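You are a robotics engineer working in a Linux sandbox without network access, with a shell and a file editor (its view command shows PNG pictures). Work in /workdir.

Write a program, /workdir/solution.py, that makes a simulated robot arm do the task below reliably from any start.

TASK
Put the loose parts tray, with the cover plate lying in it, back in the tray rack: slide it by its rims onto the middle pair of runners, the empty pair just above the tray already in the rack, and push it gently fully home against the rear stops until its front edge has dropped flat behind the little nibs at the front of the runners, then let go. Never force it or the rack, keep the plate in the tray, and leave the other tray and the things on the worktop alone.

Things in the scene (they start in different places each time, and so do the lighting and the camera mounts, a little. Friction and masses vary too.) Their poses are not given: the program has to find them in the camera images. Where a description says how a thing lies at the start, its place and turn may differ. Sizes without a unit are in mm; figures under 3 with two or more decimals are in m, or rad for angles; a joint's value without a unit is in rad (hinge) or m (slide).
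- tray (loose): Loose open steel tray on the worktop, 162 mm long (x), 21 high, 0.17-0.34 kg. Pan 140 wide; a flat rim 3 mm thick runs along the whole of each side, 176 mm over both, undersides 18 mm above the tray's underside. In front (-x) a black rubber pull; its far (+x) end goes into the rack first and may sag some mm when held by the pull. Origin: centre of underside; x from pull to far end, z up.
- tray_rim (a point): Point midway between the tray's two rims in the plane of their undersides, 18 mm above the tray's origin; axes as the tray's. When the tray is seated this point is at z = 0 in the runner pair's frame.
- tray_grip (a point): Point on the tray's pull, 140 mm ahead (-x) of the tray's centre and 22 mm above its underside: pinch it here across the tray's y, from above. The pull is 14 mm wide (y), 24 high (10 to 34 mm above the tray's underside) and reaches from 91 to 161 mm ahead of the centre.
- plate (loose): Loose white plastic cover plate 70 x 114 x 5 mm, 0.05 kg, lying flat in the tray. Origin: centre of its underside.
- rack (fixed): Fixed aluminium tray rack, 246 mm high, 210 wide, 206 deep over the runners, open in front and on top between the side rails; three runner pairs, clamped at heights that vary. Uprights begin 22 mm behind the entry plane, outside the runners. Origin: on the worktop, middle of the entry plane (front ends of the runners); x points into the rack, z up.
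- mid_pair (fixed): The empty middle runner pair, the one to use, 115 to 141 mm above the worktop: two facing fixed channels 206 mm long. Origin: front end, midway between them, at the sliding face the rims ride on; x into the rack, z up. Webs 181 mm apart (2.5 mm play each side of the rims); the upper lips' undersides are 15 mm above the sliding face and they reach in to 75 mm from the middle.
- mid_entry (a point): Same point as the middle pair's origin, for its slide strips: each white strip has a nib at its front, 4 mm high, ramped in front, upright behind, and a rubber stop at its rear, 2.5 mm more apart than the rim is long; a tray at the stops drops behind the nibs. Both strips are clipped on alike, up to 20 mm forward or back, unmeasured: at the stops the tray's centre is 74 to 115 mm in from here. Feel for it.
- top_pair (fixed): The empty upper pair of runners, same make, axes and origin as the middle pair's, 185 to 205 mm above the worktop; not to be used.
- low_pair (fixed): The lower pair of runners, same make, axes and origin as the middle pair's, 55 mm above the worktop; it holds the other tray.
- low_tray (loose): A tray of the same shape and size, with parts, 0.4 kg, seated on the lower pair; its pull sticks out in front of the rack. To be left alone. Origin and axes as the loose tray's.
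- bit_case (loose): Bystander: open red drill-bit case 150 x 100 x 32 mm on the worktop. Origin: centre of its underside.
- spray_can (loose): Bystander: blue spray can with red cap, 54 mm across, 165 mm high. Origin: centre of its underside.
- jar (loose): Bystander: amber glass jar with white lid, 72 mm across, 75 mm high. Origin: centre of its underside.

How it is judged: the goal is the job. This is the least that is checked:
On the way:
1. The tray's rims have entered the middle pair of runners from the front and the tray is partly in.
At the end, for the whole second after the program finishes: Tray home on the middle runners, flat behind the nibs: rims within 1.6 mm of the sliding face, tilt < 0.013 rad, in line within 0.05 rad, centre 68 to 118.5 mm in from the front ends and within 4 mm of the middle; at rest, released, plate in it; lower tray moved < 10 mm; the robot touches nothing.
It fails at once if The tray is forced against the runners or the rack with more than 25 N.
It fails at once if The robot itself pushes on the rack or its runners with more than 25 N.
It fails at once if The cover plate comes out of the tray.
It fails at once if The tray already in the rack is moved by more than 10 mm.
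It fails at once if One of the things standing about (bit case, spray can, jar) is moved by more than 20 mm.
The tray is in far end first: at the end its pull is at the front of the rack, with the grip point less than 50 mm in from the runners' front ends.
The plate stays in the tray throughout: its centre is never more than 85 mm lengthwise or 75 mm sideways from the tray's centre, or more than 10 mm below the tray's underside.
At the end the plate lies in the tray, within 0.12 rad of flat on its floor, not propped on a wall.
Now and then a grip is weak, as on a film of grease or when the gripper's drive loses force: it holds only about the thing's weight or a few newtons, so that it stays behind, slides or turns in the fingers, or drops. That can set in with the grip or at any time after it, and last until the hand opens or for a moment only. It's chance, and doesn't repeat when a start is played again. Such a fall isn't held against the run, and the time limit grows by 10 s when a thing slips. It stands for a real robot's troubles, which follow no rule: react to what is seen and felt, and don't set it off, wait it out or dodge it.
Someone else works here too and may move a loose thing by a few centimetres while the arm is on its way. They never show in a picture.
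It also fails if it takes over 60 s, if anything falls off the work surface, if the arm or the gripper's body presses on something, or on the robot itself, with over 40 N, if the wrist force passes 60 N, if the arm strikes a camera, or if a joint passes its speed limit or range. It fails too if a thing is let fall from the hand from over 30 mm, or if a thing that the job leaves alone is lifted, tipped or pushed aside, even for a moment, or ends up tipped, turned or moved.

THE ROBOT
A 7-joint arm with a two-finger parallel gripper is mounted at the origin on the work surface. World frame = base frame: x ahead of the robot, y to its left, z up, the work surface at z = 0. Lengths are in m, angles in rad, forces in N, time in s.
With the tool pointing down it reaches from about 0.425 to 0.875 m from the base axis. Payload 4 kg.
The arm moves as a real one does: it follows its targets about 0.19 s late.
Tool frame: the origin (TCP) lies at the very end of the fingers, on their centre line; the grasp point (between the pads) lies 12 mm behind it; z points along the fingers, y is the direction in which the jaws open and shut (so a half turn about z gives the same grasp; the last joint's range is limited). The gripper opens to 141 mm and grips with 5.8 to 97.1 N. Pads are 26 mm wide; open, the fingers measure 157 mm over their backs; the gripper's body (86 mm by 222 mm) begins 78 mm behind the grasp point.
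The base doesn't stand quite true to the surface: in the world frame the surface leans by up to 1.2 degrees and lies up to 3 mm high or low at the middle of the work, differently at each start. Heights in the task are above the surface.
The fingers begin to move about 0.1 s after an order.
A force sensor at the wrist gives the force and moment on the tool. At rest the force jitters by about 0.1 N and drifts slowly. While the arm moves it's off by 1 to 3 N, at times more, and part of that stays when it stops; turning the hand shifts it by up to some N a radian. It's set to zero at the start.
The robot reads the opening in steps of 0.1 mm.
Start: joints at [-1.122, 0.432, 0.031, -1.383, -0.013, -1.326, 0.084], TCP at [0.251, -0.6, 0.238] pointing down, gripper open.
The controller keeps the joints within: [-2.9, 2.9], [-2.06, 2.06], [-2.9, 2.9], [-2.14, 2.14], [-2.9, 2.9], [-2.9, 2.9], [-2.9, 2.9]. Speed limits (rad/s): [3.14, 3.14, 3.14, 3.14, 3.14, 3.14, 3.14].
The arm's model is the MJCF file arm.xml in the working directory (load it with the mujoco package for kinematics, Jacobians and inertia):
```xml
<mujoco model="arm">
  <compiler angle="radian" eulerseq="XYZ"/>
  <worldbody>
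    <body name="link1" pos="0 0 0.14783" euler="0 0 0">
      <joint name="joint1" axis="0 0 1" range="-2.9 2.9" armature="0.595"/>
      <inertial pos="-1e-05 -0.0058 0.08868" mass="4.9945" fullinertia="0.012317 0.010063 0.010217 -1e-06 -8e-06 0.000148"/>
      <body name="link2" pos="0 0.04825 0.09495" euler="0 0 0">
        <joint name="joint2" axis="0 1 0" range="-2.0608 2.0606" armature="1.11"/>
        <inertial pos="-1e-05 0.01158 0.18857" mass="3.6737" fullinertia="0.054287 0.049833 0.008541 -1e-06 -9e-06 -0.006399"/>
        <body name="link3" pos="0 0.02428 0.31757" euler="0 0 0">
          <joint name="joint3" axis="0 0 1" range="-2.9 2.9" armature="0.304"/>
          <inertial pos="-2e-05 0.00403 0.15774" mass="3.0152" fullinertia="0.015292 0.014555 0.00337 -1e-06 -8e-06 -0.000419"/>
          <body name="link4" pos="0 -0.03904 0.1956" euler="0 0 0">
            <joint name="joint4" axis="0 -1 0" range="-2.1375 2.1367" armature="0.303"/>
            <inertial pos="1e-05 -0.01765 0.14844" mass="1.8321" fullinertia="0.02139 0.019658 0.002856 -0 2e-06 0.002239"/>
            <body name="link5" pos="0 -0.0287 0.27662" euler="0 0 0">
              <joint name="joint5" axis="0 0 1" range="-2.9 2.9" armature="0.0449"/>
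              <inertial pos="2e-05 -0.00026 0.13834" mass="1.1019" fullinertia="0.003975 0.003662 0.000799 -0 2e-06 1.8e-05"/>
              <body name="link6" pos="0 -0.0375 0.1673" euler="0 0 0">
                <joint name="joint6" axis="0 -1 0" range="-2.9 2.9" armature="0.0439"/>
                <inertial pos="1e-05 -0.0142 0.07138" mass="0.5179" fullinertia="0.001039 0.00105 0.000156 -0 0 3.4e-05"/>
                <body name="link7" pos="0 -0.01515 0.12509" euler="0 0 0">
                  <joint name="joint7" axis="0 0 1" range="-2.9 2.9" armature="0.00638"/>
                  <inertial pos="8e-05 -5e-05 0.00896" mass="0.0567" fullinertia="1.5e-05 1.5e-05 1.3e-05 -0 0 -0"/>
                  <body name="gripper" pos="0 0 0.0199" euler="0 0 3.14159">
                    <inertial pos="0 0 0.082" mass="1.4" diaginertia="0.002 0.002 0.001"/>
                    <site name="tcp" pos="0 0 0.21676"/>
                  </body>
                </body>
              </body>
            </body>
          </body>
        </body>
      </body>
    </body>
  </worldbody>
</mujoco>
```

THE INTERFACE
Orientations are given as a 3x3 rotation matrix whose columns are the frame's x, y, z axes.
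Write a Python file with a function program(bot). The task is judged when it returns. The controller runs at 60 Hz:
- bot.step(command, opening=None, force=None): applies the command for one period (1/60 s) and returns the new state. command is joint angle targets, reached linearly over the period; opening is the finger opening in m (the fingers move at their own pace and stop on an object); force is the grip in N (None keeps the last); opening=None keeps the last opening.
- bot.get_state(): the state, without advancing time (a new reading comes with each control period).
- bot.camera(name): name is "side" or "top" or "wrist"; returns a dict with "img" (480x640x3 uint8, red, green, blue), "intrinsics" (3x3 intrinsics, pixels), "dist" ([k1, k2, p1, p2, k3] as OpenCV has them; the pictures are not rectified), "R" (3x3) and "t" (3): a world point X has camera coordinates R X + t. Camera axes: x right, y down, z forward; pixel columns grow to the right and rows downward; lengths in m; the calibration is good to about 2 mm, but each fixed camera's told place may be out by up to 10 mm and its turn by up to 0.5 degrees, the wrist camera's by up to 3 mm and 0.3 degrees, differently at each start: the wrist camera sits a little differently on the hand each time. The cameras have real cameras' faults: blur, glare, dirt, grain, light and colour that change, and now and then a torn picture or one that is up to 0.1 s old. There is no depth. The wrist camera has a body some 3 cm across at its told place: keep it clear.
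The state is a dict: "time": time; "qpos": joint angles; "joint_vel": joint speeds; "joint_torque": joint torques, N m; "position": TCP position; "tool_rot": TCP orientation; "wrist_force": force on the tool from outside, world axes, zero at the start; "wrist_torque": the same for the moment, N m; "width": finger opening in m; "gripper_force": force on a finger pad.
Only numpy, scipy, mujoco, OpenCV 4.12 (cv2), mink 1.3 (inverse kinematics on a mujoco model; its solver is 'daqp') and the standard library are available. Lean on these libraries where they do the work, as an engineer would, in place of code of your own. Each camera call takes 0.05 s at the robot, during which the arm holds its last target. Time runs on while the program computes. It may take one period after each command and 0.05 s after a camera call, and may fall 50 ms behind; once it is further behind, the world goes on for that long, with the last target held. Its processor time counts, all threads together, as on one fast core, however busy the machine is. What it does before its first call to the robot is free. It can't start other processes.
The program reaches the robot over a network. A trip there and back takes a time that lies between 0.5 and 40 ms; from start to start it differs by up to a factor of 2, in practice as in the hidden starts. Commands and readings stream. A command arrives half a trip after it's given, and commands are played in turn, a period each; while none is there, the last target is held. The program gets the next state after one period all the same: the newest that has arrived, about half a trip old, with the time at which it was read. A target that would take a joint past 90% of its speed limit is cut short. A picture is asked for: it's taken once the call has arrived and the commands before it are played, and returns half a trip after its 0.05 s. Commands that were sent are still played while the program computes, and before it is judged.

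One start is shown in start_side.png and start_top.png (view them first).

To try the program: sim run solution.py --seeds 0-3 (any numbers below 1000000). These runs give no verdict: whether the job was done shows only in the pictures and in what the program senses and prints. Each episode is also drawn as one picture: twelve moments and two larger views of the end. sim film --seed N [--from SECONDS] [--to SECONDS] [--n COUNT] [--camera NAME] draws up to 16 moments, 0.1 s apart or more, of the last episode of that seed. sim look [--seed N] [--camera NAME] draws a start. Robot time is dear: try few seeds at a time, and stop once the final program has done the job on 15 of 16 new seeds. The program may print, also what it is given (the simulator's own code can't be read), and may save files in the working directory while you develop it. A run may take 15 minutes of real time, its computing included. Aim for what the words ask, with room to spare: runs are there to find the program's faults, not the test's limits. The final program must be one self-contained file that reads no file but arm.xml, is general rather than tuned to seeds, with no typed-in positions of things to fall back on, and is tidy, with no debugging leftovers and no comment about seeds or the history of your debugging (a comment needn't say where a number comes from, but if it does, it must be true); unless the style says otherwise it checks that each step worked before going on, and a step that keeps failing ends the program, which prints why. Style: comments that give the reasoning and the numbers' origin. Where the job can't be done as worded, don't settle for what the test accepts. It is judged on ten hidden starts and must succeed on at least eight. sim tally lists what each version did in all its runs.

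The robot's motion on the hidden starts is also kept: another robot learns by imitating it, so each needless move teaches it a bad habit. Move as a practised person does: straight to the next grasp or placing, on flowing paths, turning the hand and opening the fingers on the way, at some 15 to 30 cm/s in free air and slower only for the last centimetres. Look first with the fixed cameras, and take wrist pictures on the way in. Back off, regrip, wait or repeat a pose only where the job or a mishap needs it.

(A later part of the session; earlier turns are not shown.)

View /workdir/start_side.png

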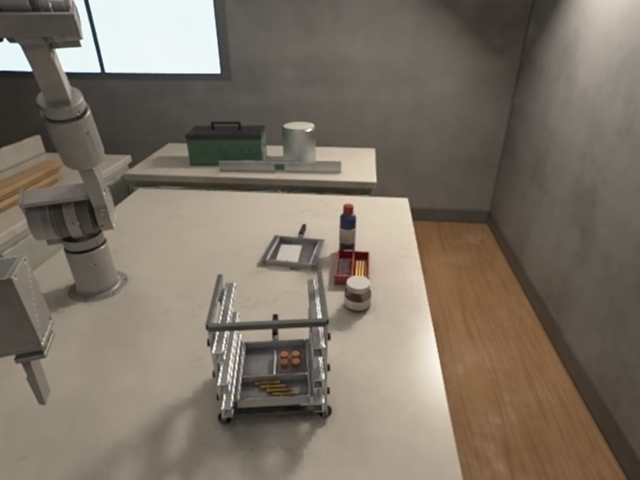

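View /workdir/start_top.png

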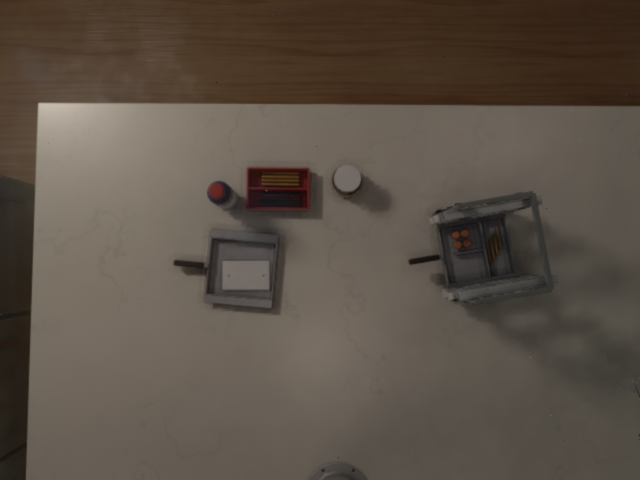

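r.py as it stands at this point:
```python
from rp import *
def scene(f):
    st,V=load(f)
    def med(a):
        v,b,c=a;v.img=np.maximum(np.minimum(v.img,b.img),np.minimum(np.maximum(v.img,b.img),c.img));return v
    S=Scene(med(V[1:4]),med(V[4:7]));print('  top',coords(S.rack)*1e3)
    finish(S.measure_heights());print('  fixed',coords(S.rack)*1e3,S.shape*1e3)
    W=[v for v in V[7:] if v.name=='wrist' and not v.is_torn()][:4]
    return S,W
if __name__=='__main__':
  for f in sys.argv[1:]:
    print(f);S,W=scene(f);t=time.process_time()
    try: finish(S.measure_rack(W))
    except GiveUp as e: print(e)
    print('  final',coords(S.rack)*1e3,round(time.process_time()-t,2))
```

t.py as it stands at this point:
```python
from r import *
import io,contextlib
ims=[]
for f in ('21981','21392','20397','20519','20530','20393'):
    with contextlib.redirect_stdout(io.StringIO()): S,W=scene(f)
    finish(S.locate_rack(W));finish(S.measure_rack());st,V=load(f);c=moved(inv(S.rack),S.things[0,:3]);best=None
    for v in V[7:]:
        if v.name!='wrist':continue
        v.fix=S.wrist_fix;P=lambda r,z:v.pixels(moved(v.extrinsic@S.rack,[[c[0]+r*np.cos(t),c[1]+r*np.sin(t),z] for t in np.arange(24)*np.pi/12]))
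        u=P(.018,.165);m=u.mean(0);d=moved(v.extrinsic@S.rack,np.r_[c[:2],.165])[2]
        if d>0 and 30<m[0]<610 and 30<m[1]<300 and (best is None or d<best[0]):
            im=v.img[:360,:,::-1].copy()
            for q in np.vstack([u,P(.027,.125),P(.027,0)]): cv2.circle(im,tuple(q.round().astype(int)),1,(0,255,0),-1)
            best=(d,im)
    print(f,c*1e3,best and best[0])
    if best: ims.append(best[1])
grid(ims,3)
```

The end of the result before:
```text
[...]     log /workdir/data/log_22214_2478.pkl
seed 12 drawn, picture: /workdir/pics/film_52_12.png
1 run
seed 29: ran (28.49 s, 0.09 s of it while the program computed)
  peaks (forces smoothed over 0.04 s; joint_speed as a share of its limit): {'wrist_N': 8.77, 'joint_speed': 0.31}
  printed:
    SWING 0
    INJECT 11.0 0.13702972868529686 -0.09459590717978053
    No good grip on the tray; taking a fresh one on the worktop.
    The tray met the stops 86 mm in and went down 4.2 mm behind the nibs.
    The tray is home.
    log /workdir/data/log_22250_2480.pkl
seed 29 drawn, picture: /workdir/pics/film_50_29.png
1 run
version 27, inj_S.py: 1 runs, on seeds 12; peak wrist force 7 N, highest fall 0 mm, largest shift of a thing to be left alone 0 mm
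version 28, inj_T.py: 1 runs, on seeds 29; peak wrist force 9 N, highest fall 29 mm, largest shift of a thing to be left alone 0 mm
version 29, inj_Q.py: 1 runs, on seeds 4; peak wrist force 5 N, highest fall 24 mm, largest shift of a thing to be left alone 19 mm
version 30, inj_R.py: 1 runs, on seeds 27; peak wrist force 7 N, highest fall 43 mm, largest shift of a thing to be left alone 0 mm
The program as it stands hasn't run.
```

```bash
cd /workdir && cat > t.py <<'EOF'
from r import *
np.set_printoptions(precision=1)
for f,a,b,k in (('22256',8.5,24,9),('22280',13,23,9)):
    S,W=scene(f);finish(S.locate_rack(W));finish(S.measure_rack());st,V=load(f)
    print('can in rack',moved(inv(S.rack),S.things[0,:3])*1e3,S.shape*1e3);H=inv(grip_pose(-.141,z=.025)@pose(pitch=-SAG))
    for q,o,ff,s in st[::k]:
        T=np.eye(4);T[:3,:3],T[:3,3]=s['tool_rot'],s['position'];h=T@inv(TCP_IN_HAND);c=coords(inv(S.rack)@h)
        if a<s['time']<b: print(round(s['time'],2),round(s['width']*1e3),round(s['gripper_force']),'gap',round(gaps([h],SHUT_HAND_BOXES,S.things)[0]*1e3),round(gaps([h@H],TRAY_BOXES,S.things)[0]*1e3),c[:5]*1e3,s['wrist_force']@S.lane[:3,:3])
EOF
OPENBLAS_NUM_THREADS=1 python t.py; sim film --seed 4 --from 9 --to 16.5 --n 16 --camera wrist
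```

View /workdir/pics/part_5_4.png

```text
  top [  673.4   -28.4     0.  -1785.3     0.      0. ]
  fixed [  680.4   -32.4    -1.7 -1765.6    -5.9    -7.5] [138.4 204.3  94.2   0.2]
can in rack [-268.3   38.2   27. ] [139.  204.5  95.9  -0.3]
8.52 14 90 gap 89 74 [-274.2 -146.8  144.6  143.9 -316.7] [-0.6 -2.2 -3.5]
8.67 14 90 gap 72 46 [-277.9 -110.7  149.   127.  -316.6] [-1.6  0.1 -3.2]
8.82 14 90 gap 66 25 [-280.   -74.8  151.4  112.1 -316.3] [-1.6  0.1 -3.4]
8.97 14 90 gap 47 19 [-277.5  -45.3  152.   104.3 -315.8] [-2.2  1.6 -3.4]
9.17 14 90 gap 27 32 [-265.6  -23.6  151.5   89.7 -317.5] [ 0.1  0.1 -2.2]
9.32 14 90 gap 24 31 [-261.6  -20.4  152.1   89.1 -319.2] [-1.5 -0.2 -3.2]
9.47 14 90 gap 21 29 [-257.1  -18.5  150.3   90.7 -320.7] [-1.3  0.4 -3.8]
9.62 14 90 gap 22 29 [-252.1  -18.7  150.    89.2 -321. ] [-0.8 -0.2 -3.1]
9.77 14 90 gap 23 30 [-248.3  -18.2  151.4   87.2 -320.1] [-1.1 -0.5 -3.2]
9.92 14 90 gap 23 30 [-245.5  -18.1  152.    86.4 -319.4] [-0.9 -0.4 -3.2]
10.07 14 90 gap 25 31 [-242.6  -18.4  152.3   87.  -319.2] [-0.9 -0.6 -3.6]
10.22 14 90 gap 26 31 [-239.7  -18.7  152.3   87.8 -318.6] [-2.  -0.5 -3.1]
10.37 14 6 gap 28 32 [-234.4  -18.1  152.6   85.7 -319.7] [-0.8 -0.3 -1.8]
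10.52 14 6 gap 29 32 [-230.   -17.6  152.8   81.7 -319.2] [-2.  -1.1 -1.4]
10.72 14 6 gap 30 33 [-228.7  -17.8  152.7   83.3 -319.1] [-0.7 -0.4 -1.6]
10.87 14 6 gap 30 33 [-228.8  -18.   152.4   84.6 -319.2] [-1.2 -0.8 -0.8]
11.02 14 6 gap 30 33 [-228.8  -17.9  152.4   84.5 -319.1] [-1.2 -0.3 -1.1]
11.17 14 6 gap 30 33 [-228.8  -17.9  152.4   84.4 -319.1] [-0.9 -0.5 -0.9]
11.32 14 6 gap 29 32 [-230.3  -16.3  154.9   77.4 -317.9] [-0.7 -0.6 -1.6]
11.47 14 6 gap 25 30 [-237.1  -15.6  154.4   77.7 -319. ] [-0.5  0.1 -1.1]
11.62 14 6 gap 24 30 [-247.7  -18.3  153.1   86.3 -318.4] [-1.  -0.6 -1.4]
11.77 14 6 gap 24 31 [-252.5  -19.8  152.5   90.7 -318.1] [-1.5 -0.1 -1. ]
11.92 14 6 gap 23 31 [-251.8  -19.3  152.4   89.6 -318.6] [-1.2 -0.2 -0.7]
12.12 14 6 gap 23 30 [-250.4  -18.5  152.3   87.2 -318.6] [-1.7 -0.5 -0.9]
12.28 14 6 gap 23 30 [-249.5  -18.1  152.3   86.  -318.7] [-1.7 -0.2 -0.7]
12.43 14 6 gap 23 30 [-249.1  -18.   152.3   85.6 -318.8] [-1.8 -0.4 -1. ]
12.57 14 6 gap 23 30 [-249.1  -18.   152.3   85.5 -318.8] [-1.9  0.1 -0.6]
12.72 14 6 gap 23 30 [-248.8  -19.1  151.4   84.7 -320.4] [-1.7  1.1  0.3]
12.88 14 6 gap 34 37 [-259.4  -33.2  148.    82.4 -322. ] [-1.   0.6 -0.5]
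13.03 14 6 gap 51 20 [-277.9  -52.5  144.1   87.1 -318.1] [-0.4  0.1 -0.5]
13.18 14 6 gap 55 8 [-294.2  -71.1  135.4   85.9 -316.7] [-0.1 -0.3 -1.2]
13.32 14 6 gap 50 6 [-307.4  -85.9  122.6   94.4 -313.8] [-1.4 -1.1 -0.3]
13.47 14 6 gap 44 13 [-314.5  -94.5  107.6   89.  -311.2] [-1.6  0.2 -0.1]
13.62 14 6 gap 38 19 [-318.6 -100.9   87.9   86.8 -312.5] [-2.3 -0.8 -1.5]
13.78 14 6 gap 37 23 [-320.9 -104.3   70.8   85.7 -313.7] [-1.2 -0.7 -1.3]
13.93 14 6 gap 39 24 [-322.4 -106.3   57.    85.2 -313.9] [-1.3 -0.1 -0.9]
14.07 14 6 gap 35 26 [-323.4 -107.5   45.8   85.  -313.5] [-2.1  0.4 -1.2]
14.22 14 6 gap 33 26 [-324.1 -108.2   36.7   84.8 -312.9] [-1.5 -0.1 -1. ]
14.38 14 6 gap 33 26 [-324.  -108.3   30.    85.  -313.7] [-1.3 -0.4 -1. ]
14.53 14 90 gap 32 26 [-323.8 -108.1   27.9   84.5 -314.5] [-1.5 -0.5  0.1]
14.68 25 0 gap 32 26 [-324.1 -107.6   27.6   84.4 -313.9] [-1.4 -0.5  0.4]
14.88 45 0 gap 32 26 [-324.1 -107.6   27.3   84.4 -314. ] [-1.2 -0.2  0.1]
15.03 46 0 gap 32 26 [-323.9 -107.8   27.1   84.6 -314.3] [-0.7 -0.   0.3]
15.18 46 0 gap 32 27 [-323.4 -108.2   24.6   83.2 -316.6] [-0.9 -0.7 -0.4]
15.32 46 0 gap 32 26 [-324.5 -107.2   22.9   79.2 -316.8] [-1.  -0.2 -0.1]
15.47 46 0 gap 32 26 [-325.2 -106.7   23.2   77.1 -316.3] [-1.1 -0.4  0.2]
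15.62 43 0 gap 32 26 [-325.8 -106.8   23.4   76.5 -315.6] [-1.1 -0.6  0.1]
15.78 24 0 gap 33 26 [-326.1 -107.    23.4   76.7 -315.2] [-1.  -0.2  0.4]
15.93 14 90 gap 33 26 [-326.4 -107.2   23.3   77.9 -314.9] [-0.5 -0.1  0.5]
16.07 14 90 gap 33 27 [-326.4 -107.7   23.7   77.5 -315.4] [-0.6 -0.4 -2.1]
16.23 14 90 gap 34 28 [-326.  -109.6   29.6   77.2 -318.9] [-1.2 -1.3 -5. ]
16.38 14 90 gap 40 27 [-326.5 -108.5   53.4   74.  -318.9] [-1.1 -0.8 -4.6]
16.52 14 90 gap 47 26 [-327.4 -107.6   86.3   75.2 -318.9] [-0.6 -0.1 -3.6]
16.73 14 90 gap 73 24 [-326.1 -102.9  134.9   74.2 -317.7] [-1.4 -0.4 -2. ]
16.88 14 90 gap 91 26 [-323.9  -98.   159.6   75.9 -317.6] [-2.2 -1.6 -3.2]
17.03 14 90 gap 99 21 [-319.   -86.6  181.3   77.  -316.9] [-1.7  0.9 -3.1]
17.18 14 90 gap 86 23 [-311.5  -70.   197.4   77.9 -313.9] [-2.1 -0.6 -1.4]
17.33 14 90 gap 65 14 [-299.8  -50.6  195.8   81.6 -316.7] [-2.4  0.4 -2.4]
17.48 14 90 gap 42 18 [-286.5  -33.7  182.7   87.5 -317.8] [-0.9 -0.2 -4.2]
17.63 14 90 gap 25 33 [-271.1  -20.   167.5   82.8 -317.6] [-0.   0.1 -3.9]
17.83 14 90 gap 23 29 [-263.4  -17.6  154.4   85.5 -320.8] [-0.7 -0.4 -2.4]
17.98 14 90 gap 22 29 [-261.2  -19.5  148.8   92.4 -323.8] [-1.1 -0.  -4.2]
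18.13 14 90 gap 22 30 [-257.8  -20.2  149.1   93.6 -322.6] [-1.4 -0.3 -3.1]
18.28 14 90 gap 22 29 [-251.1  -18.4  150.9   87.7 -321.7] [-1.1 -0.3 -4.1]
18.43 14 90 gap 22 29 [-246.   -17.1  151.6   83.5 -320.6] [-1.1 -0.6 -3.2]
18.58 14 90 gap 23 29 [-241.8  -16.7  151.8   82.  -319.9] [-0.5 -0.1 -3.4]
18.73 14 90 gap 25 30 [-240.2  -17.9  151.8   84.8 -319.2] [-1.2 -0.4 -3.4]
18.88 14 90 gap 26 31 [-239.   -19.1  151.9   88.9 -319.5] [-0.8 -0.5 -3. ]
19.03 14 90 gap 28 33 [-237.7  -20.2  151.9   92.4 -319.5] [-2.5 -0.9 -3.1]
19.18 14 90 gap 29 33 [-231.3  -18.9  152.1   88.9 -320.6] [-1.5 -0.4 -3.5]
19.33 14 90 gap 32 34 [-225.9  -18.1  152.1   86.5 -320.6] [-0.5 -0.1 -3. ]
19.48 14 90 gap 34 35 [-221.6  -17.8  152.1   85.8 -320.6] [-1.  -0.3 -3.3]
19.63 14 90 gap 36 37 [-218.5  -17.5  152.1   83.9 -320.5] [-0.9 -0.3 -3. ]
19.78 14 90 gap 37 37 [-215.5  -16.5  152.1   79.9 -320.5] [-1.6 -1.  -3.4]
19.93 14 90 gap 38 38 [-211.5  -14.6  152.1   72.5 -320.6] [-1.6 -0.4 -3.1]
20.08 14 90 gap 40 39 [-207.5  -12.8  152.1   64.7 -320.5] [-1.2 -0.2 -3.3]
20.23 14 90 gap 41 40 [-203.7  -11.1  152.1   57.2 -320.5] [-1.6 -0.2 -2.9]
20.38 14 90 gap 43 42 [-199.8   -9.6  152.1   50.  -320.8] [-1.5 -0.2 -3.5]
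20.53 14 90 gap 43 44 [-195.7   -8.4  152.2   42.8 -321.6] [-0.8 -0.3 -3.3]
20.68 14 90 gap 43 46 [-191.7   -7.1  152.3   35.7 -322.2] [-0.9 -0.8 -3.1]
20.83 14 90 gap 45 49 [-187.2   -5.   152.8   26.5 -321.9] [-1.3 -0.5 -3.1]
20.98 14 90 gap 47 53 [-180.5   -1.9  153.1   14.1 -320.1] [-1.3 -0.3 -3.5]
21.13 14 90 gap 50 61 [-170.3   -0.3  151.3    8.6 -320.7] [-1.7 -0.7 -3.3]
21.28 14 90 gap 56 72 [-158.    -0.3  151.2    6.8 -320.4] [-1.8 -0.4 -3.3]
21.43 14 90 gap 64 83 [-146.2   -0.6  151.5    6.1 -318.7] [-1.2 -0.5 -2.9]
21.58 14 90 gap 74 94 [-133.9   -0.5  151.9    6.3 -319.5] [-1.4 -1.5 -2.8]
21.79 14 90 gap 86 95 [-117.7    0.1  152.     4.4 -320.1] [-1.3 -0.2 -3. ]
21.94 14 90 gap 95 94 [-107.2    0.4  151.5    3.2 -320.3] [-1.2 -0.6 -2.8]
22.09 14 90 gap 103 94 [ -97.6    0.5  151.2    2.3 -321.1] [-0.3  0.1 -3.3]
22.24 14 90 gap 108 95 [ -91.9    0.1  150.8    4.  -321.2] [-1.7 -0.2 -3.7]
22.39 14 90 gap 112 96 [ -86.7    0.1  150.5    4.  -322. ] [-1.2  0.2 -3. ]
22.54 14 90 gap 114 95 [ -84.    -0.2  149.6    5.7 -321.2] [-1.7 -0.3 -3.5]
22.69 14 90 gap 116 95 [ -81.7   -0.3  148.9    6.7 -320.8] [-1.2 -0.2 -3.6]
22.84 14 90 gap 118 95 [ -79.4   -0.3  148.3    6.9 -320.6] [-1.5 -0.3 -3.3]
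22.99 14 90 gap 120 95 [ -77.1   -0.3  148.     7.2 -320.9] [-1.7 -0.5 -2. ]
23.14 14 90 gap 121 95 [ -75.2   -0.3  147.9    9.3 -321.1] [-1.5 -0.5 -1.1]
23.29 14 90 gap 122 95 [ -74.2   -0.5  147.8   10.3 -321. ] [-1.8 -0.5 -0.2]
23.44 14 90 gap 122 96 [ -74.1   -1.1  147.8   12.9 -320.4] [-2.9 -0.5 -0.2]
23.59 14 90 gap 126 97 [ -69.7   -0.8  147.9    9.4 -320.7] [-1.5 -0.4 -1.2]
23.74 14 90 gap 130 97 [ -66.2   -0.5  148.     7.5 -320.5] [-1.2 -0.6 -1.5]
23.89 14 90 gap 132 98 [ -63.7   -0.4  148.1    6.8 -320.2] [-1.8 -0.6 -1.5]
  top [  618.1  -164.2     0.  -1620.8     0.      0. ]
  fixed [  611.9  -163.1     1.8 -1638.3     9.     12.7] [126.1 190.9  92.9  -0.4]
can in rack [-173.8  150.9   27. ] [125.2 190.3  95.8   0. ]
13.11 14 6 gap 69 44 [-210.1   -1.4  138.3    2.3 -316.3] [-1.1  1.4 -1.4]
13.26 14 6 gap 70 46 [-211.    -2.9  139.5   -0.5 -319.8] [ 1.  -0.3 -1.9]
13.41 14 6 gap 72 45 [-212.7   -1.7  141.5   -1.4 -319.4] [ 0.8 -0.4 -1.6]
13.56 14 6 gap 73 44 [-214.1   -0.8  142.4   -1.2 -319.3] [ 1.1 -0.6 -1.8]
13.71 14 6 gap 73 42 [-216.8    0.   142.3   -3.7 -319.9] [ 1.  -1.  -1.7]
13.86 14 6 gap 75 41 [-223.3    0.3  142.3   -4.3 -320.5] [ 1.9 -0.9 -1. ]
14.01 14 6 gap 79 40 [-234.1   -0.3  142.    -2.9 -319.6] [ 1.2 -0.4 -1.4]
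14.16 14 6 gap 85 40 [-244.2   -0.7  141.9    3.  -319.3] [ 1.5 -1.  -0.7]
14.31 14 6 gap 88 40 [-250.    -0.7  141.8    4.5 -318.5] [ 0.4 -0.6 -1.6]
14.46 14 6 gap 88 40 [-250.1   -0.6  141.8    4.5 -318.9] [ 1.1 -0.5 -1.5]
14.61 14 6 gap 88 40 [-250.2   -0.6  141.8    4.4 -318.8] [ 1.1 -0.5 -1.8]
14.81 14 6 gap 88 40 [-250.1   -0.4  141.8    3.5 -318.3] [-0.1 -0.8 -1.3]
14.96 14 6 gap 87 40 [-249.8   -0.3  141.9    2.8 -318.3] [ 0.3 -0.9 -1.5]
15.11 14 6 gap 87 40 [-249.6   -0.3  141.9    2.5 -318.3] [ 0.4 -0.9 -1.2]
15.26 14 6 gap 87 40 [-249.6   -0.3  141.8    2.1 -318.5] [ 0.6 -0.9 -1.2]
15.41 14 6 gap 87 39 [-251.2    0.9  141.4   -7.5 -319.7] [ 1.5 -0.8 -1. ]
15.56 14 6 gap 95 38 [-269.9    1.3  136.7  -10.7 -318.2] [-0.5 -0.  -2.6]
15.71 14 6 gap 112 37 [-297.5   -1.4  124.4    5.9 -314.8] [-0.7 -1.  -1.4]
15.86 14 6 gap 101 36 [-311.2   -1.2  106.9    5.6 -313.6] [ 1.4 -1.2 -0.9]
16.01 14 6 gap 81 35 [-320.6    0.7   89.4    3.8 -310.1] [-0.4 -0.8  0. ]
16.16 14 6 gap 65 34 [-322.9    1.    72.9    5.9 -311.8] [ 0.7 -0.7 -0.8]
16.31 14 6 gap 52 34 [-323.6    0.6   58.7    6.7 -313.3] [ 0.9 -1.1 -0.7]
16.46 14 6 gap 42 35 [-324.1    0.3   47.1    4.5 -313.8] [-0.2 -0.9 -1.1]
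16.61 14 6 gap 35 35 [-324.4    0.    37.7    3.5 -314. ] [ 0.4 -0.4 -0.3]
16.76 14 6 gap 30 36 [-324.6   -0.2   30.2    3.1 -314.1] [-0.3 -1.1 -0.7]
16.91 14 6 gap 29 36 [-324.4    0.    27.7    0.9 -314.7] [-0.3 -1.4  4.8]
17.06 14 6 gap 29 36 [-324.3    0.4   27.5   -1.6 -314.8] [ 0.  -1.7  6.2]
17.21 14 90 gap 29 36 [-324.3    0.5   27.4   -3.  -315. ] [-0.1 -1.6  7.2]
17.36 18 0 gap 28 36 [-324.4    0.5   26.6   -2.7 -314.3] [ 0.9 -0.6  0.7]
17.57 44 0 gap 28 36 [-324.2   -0.1   25.8    0.4 -315.1] [ 0.8 -0.7  0.6]
17.72 46 0 gap 28 36 [-324.1   -0.1   25.8    1.5 -315.1] [ 0.5 -0.8  0. ]
17.87 46 0 gap 28 36 [-324.1   -0.1   25.8    2.1 -315.1] [ 0.8 -1.1  0.5]
18.02 46 0 gap 28 36 [-324.1   -0.    25.8    2.3 -315.1] [ 0.7 -0.9  0.2]
18.17 46 0 gap 27 37 [-324.6   -0.9   24.3   -0.  -315.1] [ 1.3 -0.6  1. ]
18.32 46 0 gap 24 40 [-326.9   -2.    21.4   -6.2 -314.8] [ 0.7 -0.9  0. ]
18.47 46 0 gap 23 40 [-328.1   -1.3   21.5   -9.4 -314.6] [ 0.6 -0.8  0.9]
18.62 31 0 gap 23 39 [-328.4   -1.    21.8  -10.5 -314.4] [ 0.7 -0.7  0.4]
18.77 14 90 gap 23 39 [-328.5   -0.8   21.9   -9.  -314.3] [ 0.2 -1.4  1.4]
18.92 14 90 gap 23 39 [-328.5   -1.1   21.9   -9.1 -314.6] [ 0.3 -1.  -1.6]
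19.07 14 8 gap 24 39 [-327.8   -1.7   24.8   -7.8 -318. ] [ 0.3 -0.4 -0.1]
19.22 14 8 gap 27 39 [-328.1   -1.3   29.4  -10.  -317.6] [ 0.9 -1.2 -0.2]
19.37 14 8 gap 28 39 [-328.2   -1.1   31.4  -11.1 -316.9] [ 0.4 -1.5 -0.5]
19.57 14 8 gap 29 39 [-328.4   -0.9   32.4  -12.7 -316.3] [ 0.7 -1.4 -0.5]
19.72 14 8 gap 30 39 [-328.4   -0.8   32.7  -13.3 -316. ] [ 0.7 -1.  -0.4]
19.87 14 8 gap 30 39 [-328.5   -0.7   32.8  -13.6 -316. ] [ 0.7 -1.2 -0.5]
20.02 14 8 gap 30 39 [-328.5   -0.7   32.8  -13.7 -315.9] [ 0.7 -1.3 -0.4]
20.17 14 8 gap 30 39 [-328.5   -0.7   32.8  -13.7 -315.9] [ 0.9 -1.4 -0.6]
20.32 14 8 gap 29 37 [-329.5    1.1   32.3  -15.  -312.3] [ 1.  -1.1  1.6]
20.47 14 8 gap 26 36 [-330.1    1.6   27.5  -14.9 -310.6] [ 0.4 -0.8  1.2]
20.62 14 8 gap 23 37 [-329.5    0.5   24.3   -8.3 -312. ] [0.3 0.1 1.3]
20.77 14 8 gap 23 38 [-329.    -0.1   22.9  -10.8 -313.1] [ 0.9 -0.4  0.9]
20.92 21 0 gap 23 39 [-328.6   -0.8   22.2  -13.7 -313.9] [ 0.9 -1.1  0.8]
21.12 45 0 gap 23 40 [-328.5   -0.9   22.   -13.8 -314.1] [ 0.6 -0.9  0.6]
21.27 46 0 gap 23 40 [-328.5   -0.9   22.   -13.8 -314.1] [ 0.8 -1.3  0.8]
21.43 46 0 gap 23 40 [-328.5   -0.9   22.   -13.8 -314.1] [ 0.7 -0.9  0.5]
21.57 46 0 gap 23 40 [-328.5   -0.9   22.   -13.8 -314.1] [ 0.7 -0.9  0.6]
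21.73 46 0 gap 23 40 [-328.5   -0.9   22.   -15.2 -314.3] [ 0.8 -1.1  0.7]
21.88 37 0 gap 23 40 [-328.4   -1.1   21.6  -17.9 -314.8] [ 0.7 -0.8  0.6]
22.02 17 1 gap 24 41 [-328.3   -1.8   21.5  -19.1 -315.4] [ 1.  -2.   0.4]
22.18 14 90 gap 24 43 [-328.1   -2.3   21.6  -25.7 -315.8] [ 0.6 -1.   0.2]
22.32 14 90 gap 24 43 [-328.    -2.9   22.6  -22.3 -317.1] [ 0.6  0.4 -4.1]
22.48 14 90 gap 33 43 [-327.6   -2.8   36.   -23.5 -319.9] [ 0.4 -1.6 -5. ]
22.62 14 90 gap 55 40 [-327.5   -0.9   63.5  -22.6 -321.4] [ 0.9 -0.2 -3.7]
22.77 14 90 gap 84 39 [-326.5   -0.3   94.6  -18.8 -321.2] [-0.4 -1.4 -2.5]
22.98 14 90 gap 115 38 [-315.7   -0.2  123.5   -9.5 -320.4] [ 0.6 -2.3 -2.9]
picture: /workdir/pics/part_5_4.png
```

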